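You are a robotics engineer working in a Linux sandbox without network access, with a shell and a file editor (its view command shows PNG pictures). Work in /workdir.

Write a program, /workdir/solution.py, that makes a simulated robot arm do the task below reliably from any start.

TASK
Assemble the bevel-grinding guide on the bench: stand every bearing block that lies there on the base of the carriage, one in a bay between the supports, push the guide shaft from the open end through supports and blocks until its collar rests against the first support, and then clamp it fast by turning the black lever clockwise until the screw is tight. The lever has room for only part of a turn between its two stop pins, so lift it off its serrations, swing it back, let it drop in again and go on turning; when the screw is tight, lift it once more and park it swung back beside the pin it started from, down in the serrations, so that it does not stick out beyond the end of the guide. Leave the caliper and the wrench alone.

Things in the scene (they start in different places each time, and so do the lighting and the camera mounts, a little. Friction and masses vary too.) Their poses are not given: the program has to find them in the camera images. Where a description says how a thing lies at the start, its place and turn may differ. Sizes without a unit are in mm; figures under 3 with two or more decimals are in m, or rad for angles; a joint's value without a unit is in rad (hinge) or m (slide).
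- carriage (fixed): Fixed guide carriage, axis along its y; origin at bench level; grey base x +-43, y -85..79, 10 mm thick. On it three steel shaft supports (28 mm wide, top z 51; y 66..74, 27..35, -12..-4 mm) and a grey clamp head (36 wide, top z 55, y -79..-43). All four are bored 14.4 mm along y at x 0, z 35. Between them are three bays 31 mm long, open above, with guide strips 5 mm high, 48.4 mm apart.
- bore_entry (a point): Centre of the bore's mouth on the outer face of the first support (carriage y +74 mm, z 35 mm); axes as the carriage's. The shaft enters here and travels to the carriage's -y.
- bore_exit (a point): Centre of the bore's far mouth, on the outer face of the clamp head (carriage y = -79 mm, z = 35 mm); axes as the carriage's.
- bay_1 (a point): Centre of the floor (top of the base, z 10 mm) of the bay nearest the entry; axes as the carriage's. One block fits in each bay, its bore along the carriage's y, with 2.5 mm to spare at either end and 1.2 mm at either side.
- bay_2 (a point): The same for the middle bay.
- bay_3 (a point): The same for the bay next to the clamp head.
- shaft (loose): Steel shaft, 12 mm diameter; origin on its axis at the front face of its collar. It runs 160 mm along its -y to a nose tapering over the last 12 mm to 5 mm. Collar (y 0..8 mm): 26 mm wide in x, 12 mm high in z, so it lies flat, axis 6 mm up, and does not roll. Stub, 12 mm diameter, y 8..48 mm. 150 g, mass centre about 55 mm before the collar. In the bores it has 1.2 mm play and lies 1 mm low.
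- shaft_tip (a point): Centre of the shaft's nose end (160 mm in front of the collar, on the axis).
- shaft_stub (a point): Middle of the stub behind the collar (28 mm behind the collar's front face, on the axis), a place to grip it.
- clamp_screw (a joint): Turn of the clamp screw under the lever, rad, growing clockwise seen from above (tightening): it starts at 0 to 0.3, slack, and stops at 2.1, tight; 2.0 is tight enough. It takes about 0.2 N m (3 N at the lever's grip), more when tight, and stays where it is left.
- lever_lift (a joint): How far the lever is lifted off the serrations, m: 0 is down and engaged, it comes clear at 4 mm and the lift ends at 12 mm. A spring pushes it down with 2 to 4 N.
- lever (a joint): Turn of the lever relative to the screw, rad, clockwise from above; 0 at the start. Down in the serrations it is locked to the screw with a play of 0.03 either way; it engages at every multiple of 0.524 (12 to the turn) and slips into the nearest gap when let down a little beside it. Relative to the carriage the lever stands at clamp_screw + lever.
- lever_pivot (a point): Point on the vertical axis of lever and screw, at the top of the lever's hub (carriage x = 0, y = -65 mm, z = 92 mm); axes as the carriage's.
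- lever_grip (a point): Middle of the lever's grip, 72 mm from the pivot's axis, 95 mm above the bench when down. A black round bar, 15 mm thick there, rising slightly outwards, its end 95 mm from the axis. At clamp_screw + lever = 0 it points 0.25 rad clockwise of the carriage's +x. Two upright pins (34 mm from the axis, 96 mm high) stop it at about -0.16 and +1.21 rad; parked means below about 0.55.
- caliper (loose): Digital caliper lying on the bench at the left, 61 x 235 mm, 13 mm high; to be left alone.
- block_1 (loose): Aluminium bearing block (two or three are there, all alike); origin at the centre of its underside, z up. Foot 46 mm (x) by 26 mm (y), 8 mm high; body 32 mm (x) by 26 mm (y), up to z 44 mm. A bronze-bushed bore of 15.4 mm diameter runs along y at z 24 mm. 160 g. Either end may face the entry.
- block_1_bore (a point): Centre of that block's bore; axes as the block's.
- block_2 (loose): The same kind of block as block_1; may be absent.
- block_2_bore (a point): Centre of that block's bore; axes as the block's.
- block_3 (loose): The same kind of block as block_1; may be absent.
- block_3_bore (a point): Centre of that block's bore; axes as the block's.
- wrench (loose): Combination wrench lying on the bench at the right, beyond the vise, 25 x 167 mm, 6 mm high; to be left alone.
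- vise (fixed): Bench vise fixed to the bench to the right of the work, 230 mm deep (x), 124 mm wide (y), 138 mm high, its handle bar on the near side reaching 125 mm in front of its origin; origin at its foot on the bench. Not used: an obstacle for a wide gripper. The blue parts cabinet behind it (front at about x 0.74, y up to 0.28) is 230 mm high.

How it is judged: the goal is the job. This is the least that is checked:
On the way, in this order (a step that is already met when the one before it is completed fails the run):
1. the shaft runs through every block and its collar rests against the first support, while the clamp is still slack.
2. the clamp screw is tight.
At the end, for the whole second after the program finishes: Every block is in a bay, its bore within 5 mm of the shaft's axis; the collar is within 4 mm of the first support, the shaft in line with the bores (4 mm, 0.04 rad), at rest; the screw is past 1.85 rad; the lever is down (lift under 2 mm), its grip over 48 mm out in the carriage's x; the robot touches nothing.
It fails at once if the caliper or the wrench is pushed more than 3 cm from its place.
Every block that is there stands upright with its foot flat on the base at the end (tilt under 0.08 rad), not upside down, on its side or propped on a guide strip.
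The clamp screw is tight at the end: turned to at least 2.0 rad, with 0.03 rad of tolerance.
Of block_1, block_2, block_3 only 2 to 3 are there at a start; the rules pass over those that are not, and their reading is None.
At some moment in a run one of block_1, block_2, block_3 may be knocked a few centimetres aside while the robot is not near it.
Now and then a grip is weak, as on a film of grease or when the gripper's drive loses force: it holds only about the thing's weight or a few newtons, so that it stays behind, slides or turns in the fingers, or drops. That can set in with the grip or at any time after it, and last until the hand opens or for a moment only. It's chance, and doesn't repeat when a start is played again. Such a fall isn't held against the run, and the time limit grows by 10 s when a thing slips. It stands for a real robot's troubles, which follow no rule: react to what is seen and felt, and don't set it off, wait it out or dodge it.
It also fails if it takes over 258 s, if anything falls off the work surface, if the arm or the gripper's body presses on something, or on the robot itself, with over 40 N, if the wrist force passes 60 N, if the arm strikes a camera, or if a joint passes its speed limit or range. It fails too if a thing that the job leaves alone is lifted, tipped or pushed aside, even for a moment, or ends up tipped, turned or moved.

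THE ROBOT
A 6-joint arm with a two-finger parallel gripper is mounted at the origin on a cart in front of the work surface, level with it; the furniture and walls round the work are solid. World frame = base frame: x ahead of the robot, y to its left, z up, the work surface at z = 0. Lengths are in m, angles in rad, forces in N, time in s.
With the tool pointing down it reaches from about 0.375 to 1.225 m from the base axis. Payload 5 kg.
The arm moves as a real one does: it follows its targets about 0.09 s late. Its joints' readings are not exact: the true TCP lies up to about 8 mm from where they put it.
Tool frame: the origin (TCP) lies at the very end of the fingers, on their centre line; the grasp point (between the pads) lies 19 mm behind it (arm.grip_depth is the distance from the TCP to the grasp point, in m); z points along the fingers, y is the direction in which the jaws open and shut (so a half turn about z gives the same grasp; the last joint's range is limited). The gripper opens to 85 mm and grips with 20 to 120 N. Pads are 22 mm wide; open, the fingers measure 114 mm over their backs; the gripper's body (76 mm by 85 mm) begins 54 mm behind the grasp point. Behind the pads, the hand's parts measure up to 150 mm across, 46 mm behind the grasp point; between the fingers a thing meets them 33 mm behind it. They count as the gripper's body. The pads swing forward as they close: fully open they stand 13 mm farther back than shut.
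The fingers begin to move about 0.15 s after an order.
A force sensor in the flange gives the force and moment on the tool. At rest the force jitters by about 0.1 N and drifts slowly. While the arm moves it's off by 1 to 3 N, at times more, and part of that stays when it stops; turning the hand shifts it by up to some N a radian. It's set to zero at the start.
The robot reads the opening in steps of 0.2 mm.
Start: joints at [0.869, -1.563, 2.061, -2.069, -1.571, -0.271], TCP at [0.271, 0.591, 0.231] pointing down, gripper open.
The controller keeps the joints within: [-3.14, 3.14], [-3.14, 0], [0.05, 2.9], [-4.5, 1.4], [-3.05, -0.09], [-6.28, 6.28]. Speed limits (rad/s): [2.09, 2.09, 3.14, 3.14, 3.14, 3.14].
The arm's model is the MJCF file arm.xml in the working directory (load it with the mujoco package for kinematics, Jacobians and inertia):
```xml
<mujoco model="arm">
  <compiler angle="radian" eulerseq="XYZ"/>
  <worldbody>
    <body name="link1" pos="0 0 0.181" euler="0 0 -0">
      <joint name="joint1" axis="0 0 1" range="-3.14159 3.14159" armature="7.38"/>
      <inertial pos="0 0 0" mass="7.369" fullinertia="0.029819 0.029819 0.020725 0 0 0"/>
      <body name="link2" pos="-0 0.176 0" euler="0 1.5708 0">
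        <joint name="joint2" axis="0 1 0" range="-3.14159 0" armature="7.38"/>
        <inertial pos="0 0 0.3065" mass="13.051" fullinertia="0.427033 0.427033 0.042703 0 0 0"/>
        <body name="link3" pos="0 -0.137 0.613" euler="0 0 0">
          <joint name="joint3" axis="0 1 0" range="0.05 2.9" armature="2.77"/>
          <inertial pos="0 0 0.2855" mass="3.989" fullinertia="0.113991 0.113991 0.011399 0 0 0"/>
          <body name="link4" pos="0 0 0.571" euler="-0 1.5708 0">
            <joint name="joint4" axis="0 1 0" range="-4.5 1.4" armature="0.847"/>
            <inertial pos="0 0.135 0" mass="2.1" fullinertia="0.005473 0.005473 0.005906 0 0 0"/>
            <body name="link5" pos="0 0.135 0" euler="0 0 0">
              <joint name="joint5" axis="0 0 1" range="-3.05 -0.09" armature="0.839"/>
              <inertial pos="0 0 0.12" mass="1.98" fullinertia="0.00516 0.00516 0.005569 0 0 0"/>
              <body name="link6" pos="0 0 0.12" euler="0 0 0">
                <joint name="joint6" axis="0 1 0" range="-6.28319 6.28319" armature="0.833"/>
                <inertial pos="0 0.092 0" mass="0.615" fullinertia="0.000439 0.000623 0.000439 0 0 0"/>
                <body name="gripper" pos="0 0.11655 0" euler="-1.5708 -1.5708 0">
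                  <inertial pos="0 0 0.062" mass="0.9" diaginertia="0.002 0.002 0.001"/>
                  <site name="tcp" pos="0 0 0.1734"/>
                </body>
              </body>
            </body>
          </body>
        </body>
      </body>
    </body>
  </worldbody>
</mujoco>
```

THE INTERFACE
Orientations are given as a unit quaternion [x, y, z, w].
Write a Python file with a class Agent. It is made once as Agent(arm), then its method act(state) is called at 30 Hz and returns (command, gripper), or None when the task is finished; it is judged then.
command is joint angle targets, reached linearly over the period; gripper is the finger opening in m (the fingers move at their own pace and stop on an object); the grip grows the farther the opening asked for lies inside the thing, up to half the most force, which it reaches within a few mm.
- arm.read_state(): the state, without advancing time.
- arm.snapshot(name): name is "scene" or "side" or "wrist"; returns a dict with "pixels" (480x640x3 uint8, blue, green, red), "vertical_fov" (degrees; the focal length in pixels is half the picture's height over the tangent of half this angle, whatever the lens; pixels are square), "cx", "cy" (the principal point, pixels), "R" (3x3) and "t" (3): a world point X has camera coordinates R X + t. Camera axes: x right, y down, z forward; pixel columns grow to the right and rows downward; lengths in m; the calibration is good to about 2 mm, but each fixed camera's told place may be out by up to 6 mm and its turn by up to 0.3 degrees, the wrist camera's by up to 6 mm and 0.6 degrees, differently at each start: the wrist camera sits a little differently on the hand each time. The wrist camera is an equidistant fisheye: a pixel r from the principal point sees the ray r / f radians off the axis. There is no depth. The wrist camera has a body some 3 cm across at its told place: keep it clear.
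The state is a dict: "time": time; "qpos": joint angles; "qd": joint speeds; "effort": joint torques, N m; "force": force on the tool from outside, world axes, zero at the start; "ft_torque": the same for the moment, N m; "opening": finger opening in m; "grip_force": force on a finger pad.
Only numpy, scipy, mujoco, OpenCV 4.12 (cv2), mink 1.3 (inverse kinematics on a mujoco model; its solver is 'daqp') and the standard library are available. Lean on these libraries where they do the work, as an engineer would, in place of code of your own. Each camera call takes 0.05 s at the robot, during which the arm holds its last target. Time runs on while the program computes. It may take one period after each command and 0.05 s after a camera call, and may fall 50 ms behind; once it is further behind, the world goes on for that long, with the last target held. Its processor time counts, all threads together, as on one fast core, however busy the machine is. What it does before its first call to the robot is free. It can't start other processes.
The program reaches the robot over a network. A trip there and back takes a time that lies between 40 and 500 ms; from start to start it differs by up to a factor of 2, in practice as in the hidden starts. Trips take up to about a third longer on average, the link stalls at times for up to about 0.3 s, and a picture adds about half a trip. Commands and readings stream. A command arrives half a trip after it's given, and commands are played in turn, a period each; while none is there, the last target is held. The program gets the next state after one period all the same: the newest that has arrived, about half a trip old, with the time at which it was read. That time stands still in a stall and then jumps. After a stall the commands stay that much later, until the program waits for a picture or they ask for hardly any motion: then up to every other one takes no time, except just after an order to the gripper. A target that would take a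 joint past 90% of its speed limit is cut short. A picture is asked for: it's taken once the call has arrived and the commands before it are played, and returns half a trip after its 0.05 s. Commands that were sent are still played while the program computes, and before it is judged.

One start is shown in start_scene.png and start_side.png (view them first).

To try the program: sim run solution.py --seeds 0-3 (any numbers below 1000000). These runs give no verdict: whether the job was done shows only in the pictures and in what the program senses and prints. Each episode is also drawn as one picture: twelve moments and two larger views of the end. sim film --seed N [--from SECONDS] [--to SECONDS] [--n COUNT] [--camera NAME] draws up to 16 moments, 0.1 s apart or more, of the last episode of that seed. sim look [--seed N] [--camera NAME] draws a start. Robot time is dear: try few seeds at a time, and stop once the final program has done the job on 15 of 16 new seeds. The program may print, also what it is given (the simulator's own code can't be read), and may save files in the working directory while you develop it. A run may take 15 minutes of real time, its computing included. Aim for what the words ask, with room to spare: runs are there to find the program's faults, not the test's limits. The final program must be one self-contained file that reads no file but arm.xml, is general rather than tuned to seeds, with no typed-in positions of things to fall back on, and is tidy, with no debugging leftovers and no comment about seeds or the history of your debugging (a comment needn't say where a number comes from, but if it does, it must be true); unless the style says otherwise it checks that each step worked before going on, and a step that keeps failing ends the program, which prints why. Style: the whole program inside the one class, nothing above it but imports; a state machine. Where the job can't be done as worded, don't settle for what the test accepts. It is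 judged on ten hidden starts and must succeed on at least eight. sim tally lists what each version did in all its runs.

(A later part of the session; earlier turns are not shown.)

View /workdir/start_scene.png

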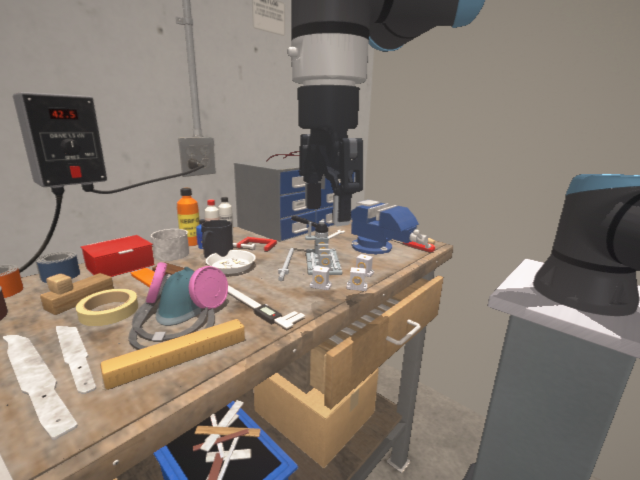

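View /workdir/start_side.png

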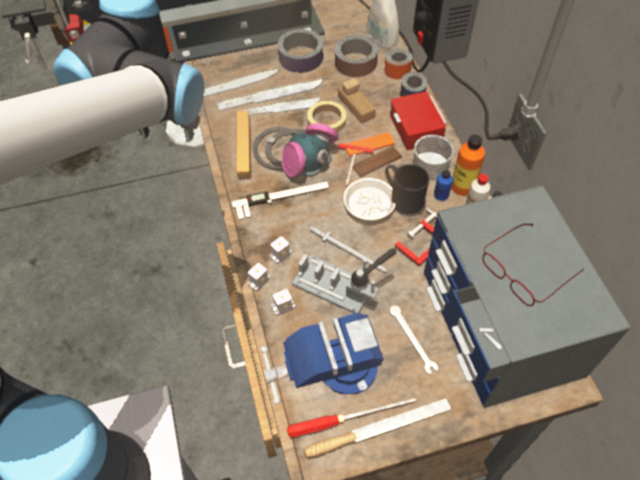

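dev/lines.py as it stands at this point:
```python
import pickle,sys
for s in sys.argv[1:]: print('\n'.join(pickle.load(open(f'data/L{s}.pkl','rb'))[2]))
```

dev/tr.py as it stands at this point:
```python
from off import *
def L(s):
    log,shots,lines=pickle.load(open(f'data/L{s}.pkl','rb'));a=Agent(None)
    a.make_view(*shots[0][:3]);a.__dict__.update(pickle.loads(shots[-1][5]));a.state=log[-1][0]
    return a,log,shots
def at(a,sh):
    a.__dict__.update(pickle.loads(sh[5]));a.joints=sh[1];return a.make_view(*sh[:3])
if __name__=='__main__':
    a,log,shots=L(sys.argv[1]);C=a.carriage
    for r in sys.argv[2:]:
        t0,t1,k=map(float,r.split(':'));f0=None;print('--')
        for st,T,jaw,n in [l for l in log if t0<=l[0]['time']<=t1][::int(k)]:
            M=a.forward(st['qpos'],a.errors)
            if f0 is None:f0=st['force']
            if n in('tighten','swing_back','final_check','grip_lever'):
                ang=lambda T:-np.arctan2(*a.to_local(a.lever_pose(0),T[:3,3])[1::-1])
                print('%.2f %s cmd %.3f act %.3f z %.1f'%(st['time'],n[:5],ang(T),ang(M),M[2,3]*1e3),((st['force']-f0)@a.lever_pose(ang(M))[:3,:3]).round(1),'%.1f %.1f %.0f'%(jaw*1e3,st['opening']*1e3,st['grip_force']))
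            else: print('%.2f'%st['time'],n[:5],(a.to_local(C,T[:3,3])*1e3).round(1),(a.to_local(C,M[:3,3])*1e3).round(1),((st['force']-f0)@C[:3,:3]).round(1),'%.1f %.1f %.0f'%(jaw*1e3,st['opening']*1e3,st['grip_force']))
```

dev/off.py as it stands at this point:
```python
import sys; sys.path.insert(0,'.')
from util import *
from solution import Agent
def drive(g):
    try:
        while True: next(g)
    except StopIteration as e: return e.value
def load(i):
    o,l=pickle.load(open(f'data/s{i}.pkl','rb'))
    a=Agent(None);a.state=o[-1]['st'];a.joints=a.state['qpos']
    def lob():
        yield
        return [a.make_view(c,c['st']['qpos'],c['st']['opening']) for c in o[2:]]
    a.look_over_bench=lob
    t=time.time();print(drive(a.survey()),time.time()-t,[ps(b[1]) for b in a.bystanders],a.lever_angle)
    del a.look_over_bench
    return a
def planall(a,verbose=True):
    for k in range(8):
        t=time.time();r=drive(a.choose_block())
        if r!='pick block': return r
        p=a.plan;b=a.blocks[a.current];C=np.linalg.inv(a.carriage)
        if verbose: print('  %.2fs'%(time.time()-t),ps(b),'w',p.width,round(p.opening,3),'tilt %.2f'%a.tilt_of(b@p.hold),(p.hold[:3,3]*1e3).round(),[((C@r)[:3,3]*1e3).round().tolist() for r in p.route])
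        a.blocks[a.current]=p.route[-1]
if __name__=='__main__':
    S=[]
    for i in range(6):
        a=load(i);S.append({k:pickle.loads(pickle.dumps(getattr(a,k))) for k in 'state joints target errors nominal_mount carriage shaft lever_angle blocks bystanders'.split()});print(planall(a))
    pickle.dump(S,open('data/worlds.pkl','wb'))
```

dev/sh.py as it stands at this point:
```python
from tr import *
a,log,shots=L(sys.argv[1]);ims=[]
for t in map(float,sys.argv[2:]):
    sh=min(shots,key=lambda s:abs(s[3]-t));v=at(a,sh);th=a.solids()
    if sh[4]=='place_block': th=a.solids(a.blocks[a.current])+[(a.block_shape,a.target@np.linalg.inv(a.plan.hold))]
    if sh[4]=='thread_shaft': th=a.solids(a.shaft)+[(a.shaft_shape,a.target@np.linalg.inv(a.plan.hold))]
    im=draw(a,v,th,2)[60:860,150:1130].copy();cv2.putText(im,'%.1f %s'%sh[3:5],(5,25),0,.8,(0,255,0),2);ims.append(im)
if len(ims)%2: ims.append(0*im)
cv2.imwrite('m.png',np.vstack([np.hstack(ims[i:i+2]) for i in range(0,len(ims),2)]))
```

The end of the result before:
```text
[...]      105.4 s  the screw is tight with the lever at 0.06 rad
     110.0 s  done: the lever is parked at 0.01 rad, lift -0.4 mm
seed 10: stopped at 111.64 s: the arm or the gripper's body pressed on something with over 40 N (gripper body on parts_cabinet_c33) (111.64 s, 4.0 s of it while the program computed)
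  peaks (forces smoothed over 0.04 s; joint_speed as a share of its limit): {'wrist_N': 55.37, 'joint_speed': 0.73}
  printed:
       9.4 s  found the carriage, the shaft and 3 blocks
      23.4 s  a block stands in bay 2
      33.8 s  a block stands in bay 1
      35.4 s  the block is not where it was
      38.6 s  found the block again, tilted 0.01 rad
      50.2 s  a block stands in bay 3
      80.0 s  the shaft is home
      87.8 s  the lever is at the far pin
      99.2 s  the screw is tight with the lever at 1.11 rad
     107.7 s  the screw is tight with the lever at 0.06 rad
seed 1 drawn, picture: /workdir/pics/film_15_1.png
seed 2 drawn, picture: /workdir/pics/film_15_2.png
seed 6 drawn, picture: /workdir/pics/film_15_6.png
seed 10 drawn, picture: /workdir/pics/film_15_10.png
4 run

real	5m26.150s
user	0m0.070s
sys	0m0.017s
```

```bash
cd /workdir; python3 dev/lines.py 1 6 | grep -v '==' ; cat > dev/pk.py <<'E'
from tr import *
for s in sys.argv[1:]:
    a,log,shots=L(s);F=np.array([l[0]['force'] for l in log]);d=np.linalg.norm(F[10:]-F[:-10],axis=1);last=-9
    for i in np.flatnonzero(d>7):
        t=log[i+10][0]['time']
        if t>last+1: print(s,round(t,1),log[i+10][3],d[i:i+30].max().round(1))
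        last=t
E
python3 dev/pk.py 1 6
cat > dev/mc.py <<'E'
from off import *
W=pickle.load(open('data/worlds.pkl','rb'))
def world(i):
    a=Agent(None);a.__dict__.update(pickle.loads(pickle.dumps(W[i])));return a
def goto(a,T):
    for _ in a.travel(T):pass
if __name__=='__main__':
    a=world(2);a.blocks=[b for b in a.blocks if b[1,3]<.2]+[a.carriage@a.pose(0,y,.01) for y in a.BAYS[:2]];a.current=0
    for yaw in (-.8,.8,2.3):
        goto(a,a.downward(.55,.3,.15,yaw))
        print([(p.width,p.opening,round(a.tilt_of(a.blocks[0]@p.hold),2),round(a.yaw_of(a.blocks[0]@p.hold),1)) for p in a.block_grasps((0,1))])
        print(a.plan_seating() is None,a.plan_regrasp() is None)
E
python3 dev/mc.py
```

```text
   8.9    fit locate_lever 0.89 d=[0. 0. 0.] r=[  0.   0. -15.]
   8.9 !! found the carriage, the shaft and 2 blocks
  14.2    fit pick_block 0.65 d=[ 0.02 -0.03  0.  ] r=[ 0.  0. -4.]
  18.9    fit block_in_hand 0.61 d=[ 0.   -0.16 -0.27] r=[ 2. -0. -0.]
  22.9    fit check_block 0.62 d=[-0.13 -0.11  0.  ] r=[ 0.  0. -0.]
  22.9 !! a block stands in bay 2
  24.2    fit pick_block 0.65 d=[0.   0.09 0.  ] r=[0. 0. 4.]
  29.4    fit block_in_hand 0.62 d=[ 0.   -0.33  0.29] r=[ 6.  0. -0.]
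  33.5    fit check_block 0.61 d=[-0.17 -0.01  0.  ] r=[ 0.  0. -7.]
  33.5 !! a block stands in bay 1
  35.6    fit check_bays 0.68 d=[-0.04  0.49 -0.4 ] r=[9. 5. 9.]
  35.6    fit check_bays 0.71 d=[ 0.19  0.78 -0.07] r=[17. -1. -6.]
  36.6    fit pick_shaft 0.66 d=[ 0.35 -0.02  0.  ] r=[0. 0. 8.]
  40.5    fit shaft_in_hand 0.64 d=[-0.53 -0.    0.  ] r=[0. 0. 5.]
  51.0    fit locate_shaft 0.65 d=[-0.15  0.45 -4.16] r=[-33. -56.   1.]
  51.0    fit locate_shaft 0.58 d=[0. 0. 0.] r=[ 0.  0. -0.]
  63.0    fit locate_shaft 0.64 d=[ 0.46 -0.24 -2.12] r=[  -3. -303.    0.]
  63.0    fit locate_shaft 0.64 d=[0. 0. 0.] r=[-0. -0.  0.]
  63.0 !! the shaft is home
  65.5    fit locate_lever 0.77 d=[-0. -0.  0.] r=[0. 0. 2.]
  70.7 !! the lever is at the far pin
  82.0 !! the screw is tight with the lever at 1.11 rad
  90.6 !! the screw is tight with the lever at 0.06 rad
  95.0    fit locate_lever 0.87 d=[0. 0. 0.] r=[ 0.  0. -6.]
  95.0    fit final_check 0.88 d=[ 0.    0.   -0.45] r=[0. 0. 0.]
  95.0 !! done: the lever is parked at 0.01 rad, lift -0.5 mm
   9.2    fit locate_lever 0.87 d=[0. 0. 0.] r=[  0.   0. -11.]
   9.2 !! found the carriage, the shaft and 3 blocks
  14.0    fit pick_block 0.68 d=[-0.17 -0.11  0.  ] r=[ 0.  0. -0.]
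  18.6    fit block_in_hand 0.62 d=[ 0.   -0.31 -0.06] r=[ 5.  0. -0.]
  22.9    fit check_block 0.65 d=[-0.14 -0.15  0.  ] r=[0. 0. 3.]
  22.9 !! a block stands in bay 1
  24.9    fit pick_block 0.70 d=[-0.05  0.09  0.  ] r=[ 0.  0. -2.]
  31.4    fit block_in_hand 0.88 d=[0.   0.27 0.34] r=[ 6.  0. -0.]
  35.7    fit check_block 0.60 d=[ 0.08 -1.32  0.  ] r=[ 0.  0. -7.]
  35.7 !! a block stands in bay 3
  37.5    fit pick_block 0.69 d=[-0.08 -0.19  0.  ] r=[ 0.  0. -0.]
  42.9    fit block_in_hand 0.63 d=[ 0.   -0.3  -0.07] r=[ 4. -0. -0.]
  47.0    fit check_block 0.69 d=[-0.13 -0.17  0.  ] r=[0. 0. 3.]
  47.0 !! a block stands in bay 2
  49.4    fit check_bays 0.64 d=[ 0.08  0.03 -0.12] r=[ 6. -3. 13.]
  49.4    fit check_bays 0.69 d=[-0.16  0.59  0.12] r=[9. 3. 3.]
  49.4    fit check_bays 0.68 d=[ 1.68  2.53 -0.22] r=[-1. -8. -2.]
  50.5    fit pick_shaft 0.64 d=[ 0.51 -0.09  0.  ] r=[ 0.  0. -1.]
  54.3    fit shaft_in_hand 0.60 d=[0.06 0.   0.  ] r=[ 0. -0.  1.]
  64.8    fit locate_shaft 0.63 d=[ 0.27  0.1  -3.57] r=[-47.  47.  -9.]
  64.8    fit locate_shaft 0.61 d=[ 0. -0.  0.] r=[ 0.  0. -0.]
  77.1    fit locate_shaft 0.62 d=[ 0.9   0.05 -2.52] r=[  22. -404.   -2.]
  77.1    fit locate_shaft 0.66 d=[-0.  0. -0.] r=[-0. -0. -0.]
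  77.1 !! the shaft is home
  79.4    fit locate_lever 0.78 d=[0. 0. 0.] r=[  0.   0. -14.]
  85.0 !! the lever is at the far pin
  96.4 !! the screw is tight with the lever at 1.11 rad
 105.4 !! the screw is tight with the lever at 0.06 rad
 110.0    fit locate_lever 0.85 d=[0. 0. 0.] r=[ 0.  0. -6.]
 110.0    fit final_check 0.86 d=[ 0.    0.   -0.44] r=[0. 0. 0.]
 110.0 !! done: the lever is parked at 0.01 rad, lift -0.4 mm
1 2.5 survey 7.4
1 17.4 place_block 8.7
1 21.2 place_block 9.7
1 27.5 place_block 7.0
1 31.8 place_block 10.7
1 40.0 thread_shaft 8.6
1 59.5 push_shaft 9.9
1 82.3 tighten 8.2
1 91.0 tighten 7.1
6 0.9 survey 7.6
6 17.0 pick_block 21.9
6 21.2 place_block 16.5
6 28.8 pick_block 10.5
6 33.5 place_block 30.3
6 40.7 place_block 8.3
6 45.3 place_block 12.5
6 73.9 push_shaft 8.0
6 96.7 tighten 8.5
6 105.8 tighten 8.4
[(0.032, 0.046, np.float64(0.47), np.float64(-1.3)), (0.032, 0.046, np.float64(0.63), np.float64(-1.3)), (0.032, 0.046, np.float64(0.79), np.float64(-1.3)), (0.032, 0.046, np.float64(0.47), np.float64(1.8)), (0.032, 0.046, np.float64(0.47), np.float64(-1.3)), (0.032, 0.046, np.float64(0.63), np.float64(-1.3)), (0.032, 0.046, np.float64(0.79), np.float64(-1.3)), (0.032, 0.046, np.float64(0.47), np.float64(1.8))]
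False False
[(0.032, 0.046, np.float64(0.47), np.float64(-1.3)), (0.032, 0.046, np.float64(0.63), np.float64(-1.3)), (0.032, 0.046, np.float64(0.47), np.float64(1.8)), (0.032, 0.046, np.float64(0.79), np.float64(-1.3)), (0.032, 0.046, np.float64(0.47), np.float64(-1.3)), (0.032, 0.046, np.float64(0.63), np.float64(-1.3)), (0.032, 0.046, np.float64(0.47), np.float64(1.8)), (0.032, 0.046, np.float64(0.79), np.float64(-1.3))]
False False
[(0.032, 0.046, np.float64(0.47), np.float64(-1.3)), (0.032, 0.046, np.float64(0.63), np.float64(-1.3)), (0.032, 0.046, np.float64(0.47), np.float64(1.8)), (0.032, 0.046, np.float64(0.79), np.float64(-1.3)), (0.032, 0.046, np.float64(0.47), np.float64(-1.3)), (0.032, 0.046, np.float64(0.63), np.float64(-1.3)), (0.032, 0.046, np.float64(0.47), np.float64(1.8)), (0.032, 0.046, np.float64(0.79), np.float64(-1.3))]
False False
```

```bash
cd /workdir; python3 dev/tr.py 6 16.3:17.6:3 20.9:21.8:3 28.3:29.3:3 32.6:34.6:3 53:54.3:4 59:62:12;  python3 dev/sh.py 6 31.4 35.7 49.4 77.1
```

View /workdir/m.png

```text
--
16.32 pick_ [-97.9  82.3  23.3] [-97.8  82.3  30.8] [0. 0. 0.] 46.0 45.9 0
16.42 pick_ [-97.9  82.3  21. ] [-97.8  82.3  26.9] [ 1.2 -0.   0.2] 46.0 45.9 0
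16.52 pick_ [-97.9  82.3  21. ] [-97.9  82.3  23.2] [1.  0.2 0.6] 46.0 45.9 0
16.62 pick_ [-97.9  82.3  21. ] [-97.9  82.3  21.3] [ 0.7  0.2 -0.4] 46.0 45.9 0
16.72 pick_ [-97.9  82.3  21. ] [-97.9  82.3  21. ] [ 0.8 -0.   0.4] 29.0 45.9 0
16.82 pick_ [-97.9  82.3  21. ] [-97.9  82.3  21. ] [0.8 0.1 0.2] 29.0 45.9 0
16.92 pick_ [-97.9  82.3  21. ] [-97.8  82.2  21. ] [0.9 0.  0.2] 29.0 45.4 0
17.02 pick_ [-97.9  82.3  21. ] [-97.9  82.2  21. ] [-6.2  2.6 21. ] 29.0 31.7 16
17.05 pick_ [-97.9  82.3  21. ] [-97.6  82.1  21.2] [0.6 1.2 5.9] 29.0 30.8 61
17.22 pick_ [-97.9  82.3  21. ] [-97.6  82.   21.2] [0.8 0.3 5. ] 29.0 30.8 60
17.32 pick_ [-97.9  82.3  21. ] [-97.6  82.1  21.2] [1.1 0.3 5. ] 29.0 30.8 60
17.42 place [-97.9  82.3  22.6] [-97.6  82.1  21.2] [0.9 0.2 4.8] 29.0 30.8 60
17.52 place [-97.9  82.3  30.7] [-97.6  82.1  21.3] [ 1.6 -0.1  1. ] 29.0 30.8 60
--
20.92 place [-0.  50.5 31.4] [-0.1 50.6 35. ] [0. 0. 0.] 29.0 30.8 59
21.01 place [-0.  50.5 31. ] [-0.1 50.6 33.7] [-0.9 -0.2 -0.5] 29.0 30.8 59
21.12 place [-0.  50.5 31. ] [-0.1 50.6 32.2] [-0.5 -1.  -0.5] 29.0 30.8 59
21.22 place [-0.1 50.6 31.4] [ 0.1 50.4 31.4] [-2.   0.8 10.1] 29.0 30.8 61
21.32 place [-0.1 50.6 31.4] [ 0.3 50.3 31.4] [ 1.1 -1.1  2.6] 46.0 30.8 60
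21.42 place [-0.1 50.6 31.4] [-0.  50.5 31.5] [ 0.4 -0.6  1.1] 46.0 30.8 60
21.52 place [-0.1 50.6 31.4] [-0.1 50.6 31.4] [-0.  -0.3  0.8] 46.0 39.1 0
21.62 place [-0.1 50.6 31.6] [-0.1 50.6 31.4] [ 0.2 -0.2  1.2] 46.0 45.9 0
21.72 place [-0.1 50.6 35.1] [-0.1 50.6 31.4] [ 0.  -0.5  1. ] 46.0 45.9 0
--
28.31 pick_ [-145.3  -18.5   21.9] [-144.9  -18.5   22.8] [0. 0. 0.] 39.0 38.9 0
28.42 pick_ [-145.3  -18.5   21.9] [-145.4  -18.5   21.9] [-0.3  0.6 -0. ] 39.0 38.9 0
28.52 pick_ [-145.3  -18.5   21.9] [-145.4  -18.5   21.9] [-0.7  0.3 -0.5] 29.0 38.9 0
28.62 pick_ [-145.3  -18.5   21.9] [-145.3  -18.5   21.9] [-0.4  0.5 -0.3] 29.0 38.9 0
28.72 pick_ [-145.3  -18.5   21.9] [-145.3  -18.5   21.9] [ 0.1 -2.9  3.2] 29.0 31.9 3
28.82 pick_ [-145.3  -18.5   21.9] [-145.1  -18.7   22.1] [0.4 1.1 5.5] 29.0 30.8 60
28.92 place [-145.3  -18.5   21.9] [-145.1  -18.7   22.1] [0.1 0.7 5. ] 29.0 30.8 60
29.02 place [-145.3  -18.5   25.4] [-145.1  -18.7   22.1] [0.3 1.  5.1] 29.0 30.8 60
29.12 place [-145.3  -18.5   35.4] [-145.4  -18.5   22.7] [-0.6  0.5 -3. ] 29.0 30.8 59
29.22 place [-145.3  -18.5   45.4] [-145.6  -18.3   27.9] [-0.6 -0.1 -3.5] 29.0 30.8 59
--
32.62 place [ -0.  -31.1  45.7] [ -0.1 -31.1  48. ] [0. 0. 0.] 29.0 30.8 61
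32.72 place [ -0.  -31.1  44.3] [ -0.1 -31.1  46.7] [-0.3 -0.4 -0.4] 29.0 30.8 61
32.82 place [ -0.  -31.1  42.9] [ -0.1 -31.1  45.3] [ 1.1 -0.7 -0.5] 29.0 30.8 61
32.92 place [ -0.  -31.1  41.5] [ -0.1 -31.1  43.7] [ 1.2 -0.1 -0.5] 29.0 30.8 61
33.02 place [ -0.  -31.1  40.1] [ -0.1 -31.1  42.5] [ 0.7 -0.4 -0.4] 29.0 30.8 61
33.12 place [  0.  -31.1  38.7] [ -0.1 -31.1  41. ] [ 0.2 -0.8 -0.4] 29.0 30.8 61
33.22 place [  0.  -31.1  37.3] [ -0.1 -31.1  39.7] [ 0.1 -0.2 -0.2] 29.0 30.8 61
33.33 place [  0.  -31.1  35.9] [ -0.1 -31.1  38.2] [-0.1 -0.4 -0.1] 29.0 30.8 61
33.42 place [  0.  -31.1  34.5] [ -0.1 -31.1  36.9] [-0.3 -0.8  0. ] 29.0 30.8 61
33.52 place [ -0.  -31.1  33.8] [ -0.  -31.2  35.6] [-1.4  1.4 13.5] 29.0 30.8 62
33.62 place [ -0.  -31.2  35.6] [  0.8 -31.8  35.4] [-4.9  3.9 29.8] 29.0 30.8 65
33.72 place [ -0.  -31.2  35.6] [  0.7 -31.7  35.7] [ 0.5 -1.1  6.4] 39.0 30.8 61
33.82 place [ -0.  -31.2  35.6] [  0.2 -31.3  35.8] [ 0.4 -0.8  2.7] 39.0 30.8 61
33.92 place [ -0.  -31.2  35.6] [  0.  -31.2  35.7] [ 0.1 -0.5  2. ] 39.0 37.7 0
34.02 place [ -0.  -30.6  36.8] [ -0.  -31.2  35.6] [ 0.1 -0.6  2.2] 39.0 38.9 0
34.12 place [ -0.  -27.1  43.7] [ -0.  -31.   35.8] [ 0.3 -1.   1.3] 39.0 38.9 0
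34.22 place [ -0.  -21.   55.6] [ -0.2 -29.6  38.4] [-0.3 -1.7 -0.3] 39.0 38.9 0
34.32 place [ -0.  -15.6  66.3] [ -0.2 -25.4  46.6] [-0.1 -1.  -1.3] 39.0 38.9 0
34.42 place [ -0.  -13.2  70.9] [ -0.  -19.6  58.2] [ 1.1 -1.   1. ] 39.0 38.9 0
34.52 place [ -0.  -13.   71.3] [  0.2 -14.9  67.9] [ 0.7 -0.6  0.8] 39.0 38.9 0
--
53.02 pick_ [105.1  27.    2. ] [105.   27.1   2. ] [0. 0. 0.] 7.0 24.0 0
53.15 pick_ [105.1  27.    2. ] [105.1  27.    2. ] [-0.5  0.4 -0. ] 7.0 24.0 0
53.28 pick_ [105.1  27.    2. ] [105.1  27.    2. ] [-0.2  0.  -0.3] 7.0 11.9 0
53.42 pick_ [105.1  27.    2. ] [105.2  27.    2.2] [-0.5  0.   2.8] 7.0 9.1 60
53.55 threa [105.1  27.    3.7] [105.2  27.    2.2] [-0.4  0.3  3. ] 7.0 9.1 60
53.68 threa [105.1  27.   16.5] [104.9  27.1   2.8] [-0.5 -0.  -1.8] 7.0 9.1 59
53.82 threa [105.1  27.   29.3] [104.7  27.2  11.6] [-1.9  0.5 -2.8] 7.0 9.1 59
53.95 threa [105.1  27.   31. ] [105.1  27.   25.7] [-0.4 -0.8 -1.7] 7.0 9.1 59
54.08 threa [105.1  27.   31. ] [105.2  27.   30.8] [ 0.  -0.3 -1.7] 7.0 9.1 59
--
59.02 threa [ -0.1 131.2  30.7] [ -0.2 135.1  30.6] [0. 0. 0.] 7.0 9.1 59
59.42 threa [ -0.1 122.4  30.7] [ -0.2 126.3  30.6] [0.9 0.2 0.6] 7.0 9.1 59
59.82 threa [ -0.1 113.6  30.7] [ -0.2 117.5  30.6] [ 0.3 -0.1 -0.2] 7.0 9.1 59
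60.22 threa [ -0.1 104.7  30.7] [ -0.2 108.7  30.6] [ 0.2 -0.2  0.7] 7.0 9.1 59
60.62 threa [-0.1 95.9 30.7] [-0.2 99.8 30.6] [ 0.5 -0.1  0.6] 7.0 9.1 59
61.02 threa [-0.1 88.  30.7] [-0.2 91.  30.6] [ 0.7 -0.7  0.4] 7.0 9.1 59
61.42 threa [-0.1 88.  30.7] [-0.2 88.1 30.6] [ 0.5 -0.6  0.4] 24.0 9.1 59
61.82 threa [-0.1 88.  50.1] [-0.2 88.1 32.8] [-0.1 -0.6  1.3] 24.0 24.0 0
```

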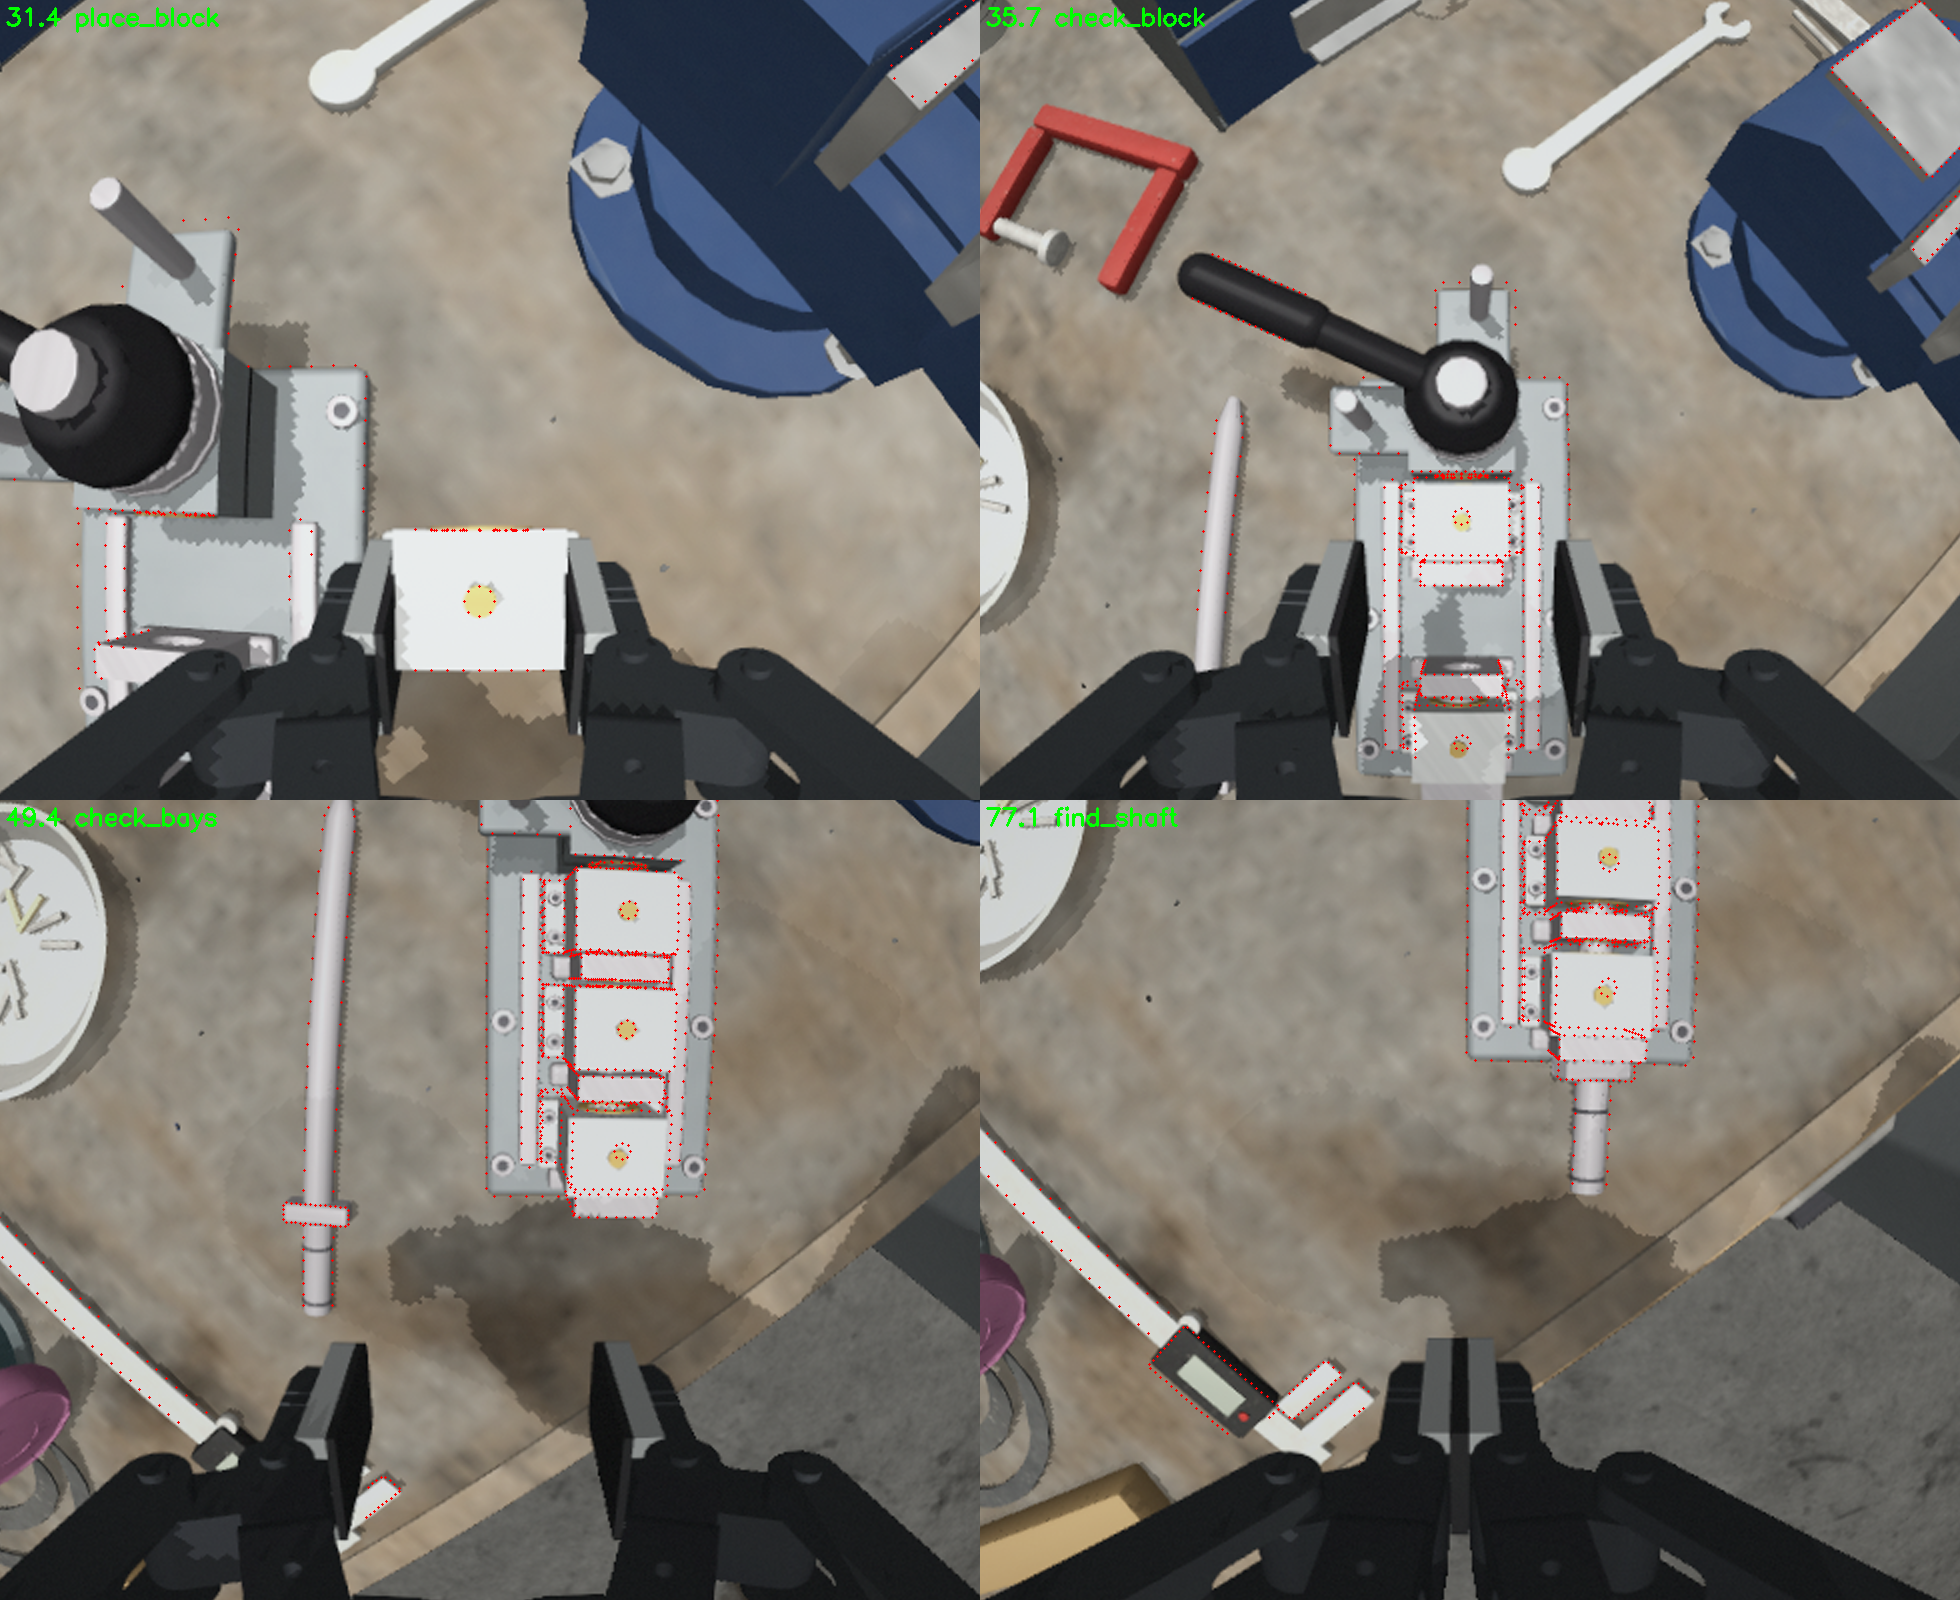

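```bash
cd /workdir; python3 dev/tr.py 6 31.2:32.7:2; cat > dev/t5.py <<'E'
from tr import *
a,log,shots=L(6)
for st,T,j,n in log:
    if 31.0<st['time']<33.9 and (int(st['time']*30)%4==0 or st['time']>33.4): print(round(st['time'],2),(st['force']@a.carriage[:3,:3]).round(1),(st['ft_torque']@a.carriage[:3,:3]*1e3).round(0))
sh=min(shots,key=lambda s:abs(s[3]-31.4));at(a,sh);print(ps(np.linalg.inv(a.carriage)@a.plan.route[-1]),ps(np.linalg.inv(a.carriage)@a.target))
E
python3 dev/t5.py; sim film --seed 6 --from 31.5 --to 34.2 --n 9 --camera wrist
```

```text
--
31.22 place [-74.  -31.1  48.9] [-74.1 -31.1  48.8] [0. 0. 0.] 29.0 30.8 59
31.28 place [-74.  -31.1  48.9] [-74.1 -31.1  48.8] [-0.1  0.1  0.5] 29.0 30.8 59
31.48 place [-73.  -31.1  48.9] [-74.1 -31.1  48.8] [ 0.1 -0.2  0.2] 29.0 30.8 59
31.55 place [-69.5 -31.1  48.9] [-74.1 -31.   48.7] [-0.4  0.1 -0.4] 29.0 30.8 59
31.62 place [-62.6 -31.1  48.9] [-73.6 -31.   48.7] [-1.2  0.1 -0.4] 29.0 30.8 59
31.68 place [-52.5 -31.1  48.9] [-71.5 -31.   48.7] [-0.5 -0.5 -1.2] 29.0 30.8 59
31.75 place [-40.2 -31.1  48.9] [-66.7 -30.9  48.7] [-2.2  0.2  0.2] 29.0 30.8 59
31.81 place [-27.5 -31.1  48.9] [-59.8 -31.   48.6] [-2.1  0.5  0.1] 29.0 30.8 59
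31.88 place [-16.1 -31.1  48.9] [-47.9 -31.   48.7] [-0.1  0.6  1.3] 29.0 30.8 59
31.95 place [ -7.5 -31.1  48.9] [-35.6 -31.1  48.7] [-0.9  0.8 -0.1] 29.0 30.8 59
32.02 place [ -2.4 -31.1  48.9] [-23.6 -31.2  48.8] [1.3 1.4 1. ] 29.0 30.8 59
32.08 place [ -0.3 -31.1  48.9] [-13.4 -31.2  48.9] [ 2.1 -1.1  1.5] 29.0 30.8 59
32.15 place [ -0.  -31.1  48.9] [ -6.1 -31.2  48.9] [ 2.  -0.6 -0.1] 29.0 30.8 59
32.22 place [ -0.  -31.1  48.9] [ -2.  -31.2  48.9] [ 0.3 -0.1 -0. ] 29.0 30.8 59
32.28 place [ -0.  -31.1  48.9] [ -0.5 -31.1  48.8] [ 0.  -0.7 -0.2] 29.0 30.8 59
32.35 place [ -0.  -31.1  48.9] [ -0.1 -31.1  48.8] [ 0.1 -0.5  0.6] 29.0 30.8 59
32.42 place [ -0.  -31.1  48.5] [ -0.1 -31.   48.7] [ 0.  -0.3  0.2] 29.0 30.8 59
32.48 place [ -0.  -31.1  47.6] [ -0.1 -31.1  48.7] [ 0.2 -0.4  0.2] 29.0 31.7 15
32.55 place [ -0.  -31.1  46.7] [ -0.1 -31.1  48.6] [-0.1  0.1 -0.5] 29.0 30.8 61
32.62 place [ -0.  -31.1  45.7] [ -0.1 -31.1  48. ] [0.2 0.1 0.6] 29.0 30.8 61
32.68 place [ -0.  -31.1  44.8] [ -0.1 -31.1  47.1] [-0.  -0.6 -0.2] 29.0 30.8 61
31.08 [-4.2 -4.2  0.8] [997. 245. 133.]
31.22 [-4.1 -4.3  0.5] [989. 230. 152.]
31.48 [-4.  -4.6  0.6] [1000.  248.  149.]
31.62 [-5.3 -4.2  0.1] [997. 316. 114.]
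31.75 [-6.3 -4.1  0.6] [987. 412.  69.]
31.88 [-4.2 -3.7  1.7] [1003.  302.  101.]
32.02 [-2.8 -2.9  1.5] [983. 142. 202.]
32.15 [-2.2 -4.9  0.3] [950.  66. 250.]
32.28 [-4.1 -5.   0.2] [955. 156. 205.]
32.42 [-4.1 -4.6  0.7] [961. 234. 166.]
32.55 [-4.3 -4.3 -0. ] [1155.  194.  172.]
32.68 [-4.2 -4.9  0.2] [971. 246. 164.]
32.82 [-2.8 -4.9  0.5] [967. 213. 161.]
32.95 [-2.8 -4.7  0.8] [968. 215. 170.]
33.08 [-3.5 -5.6  1.1] [949. 215. 177.]
33.22 [-3.8 -4.4  0.8] [979. 222. 170.]
33.35 [-3.7 -5.1  1.1] [977. 222. 173.]
33.42 [-4.2 -5.   1.1] [963. 256. 177.]
33.45 [-4.  -5.3  1.4] [962. 226. 159.]
33.48 [-3.5 -5.   1.3] [950. 245. 176.]
33.52 [-5.3 -2.8 14.5] [-222.  760. -125.]
33.55 [-6.6 -1.8 20.1] [-763. 1036. -229.]
33.58 [-7.9 -0.8 26.9] [-1388.  1316.  -350.]
33.62 [-8.8 -0.4 30.9] [-1873.  1526.  -432.]
33.65 [-8.3 -1.1 28.6] [-1749.  1491.  -399.]
33.68 [-3.3 -6.5 13.3] [-1329.    33.   297.]
33.72 [-3.4 -5.4  7.5] [-72.  51. 263.]
33.75 [-2.9 -5.3  4.2] [402. 114. 224.]
33.78 [-3.  -4.9  3.7] [550. 109. 216.]
33.82 [-3.5 -5.1  3.7] [572. 107. 209.]
33.85 [-3.3 -5.3  4.1] [515.  88. 233.]
33.88 [-4.2 -5.2  2.7] [799. 276. 159.]
[  0.  -27.5  10. ][180.   0.   0.] [-74.  -31.1  48.9][ -90.    -26.99 -180.  ]
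picture: /workdir/pics/part_0_6.png
```

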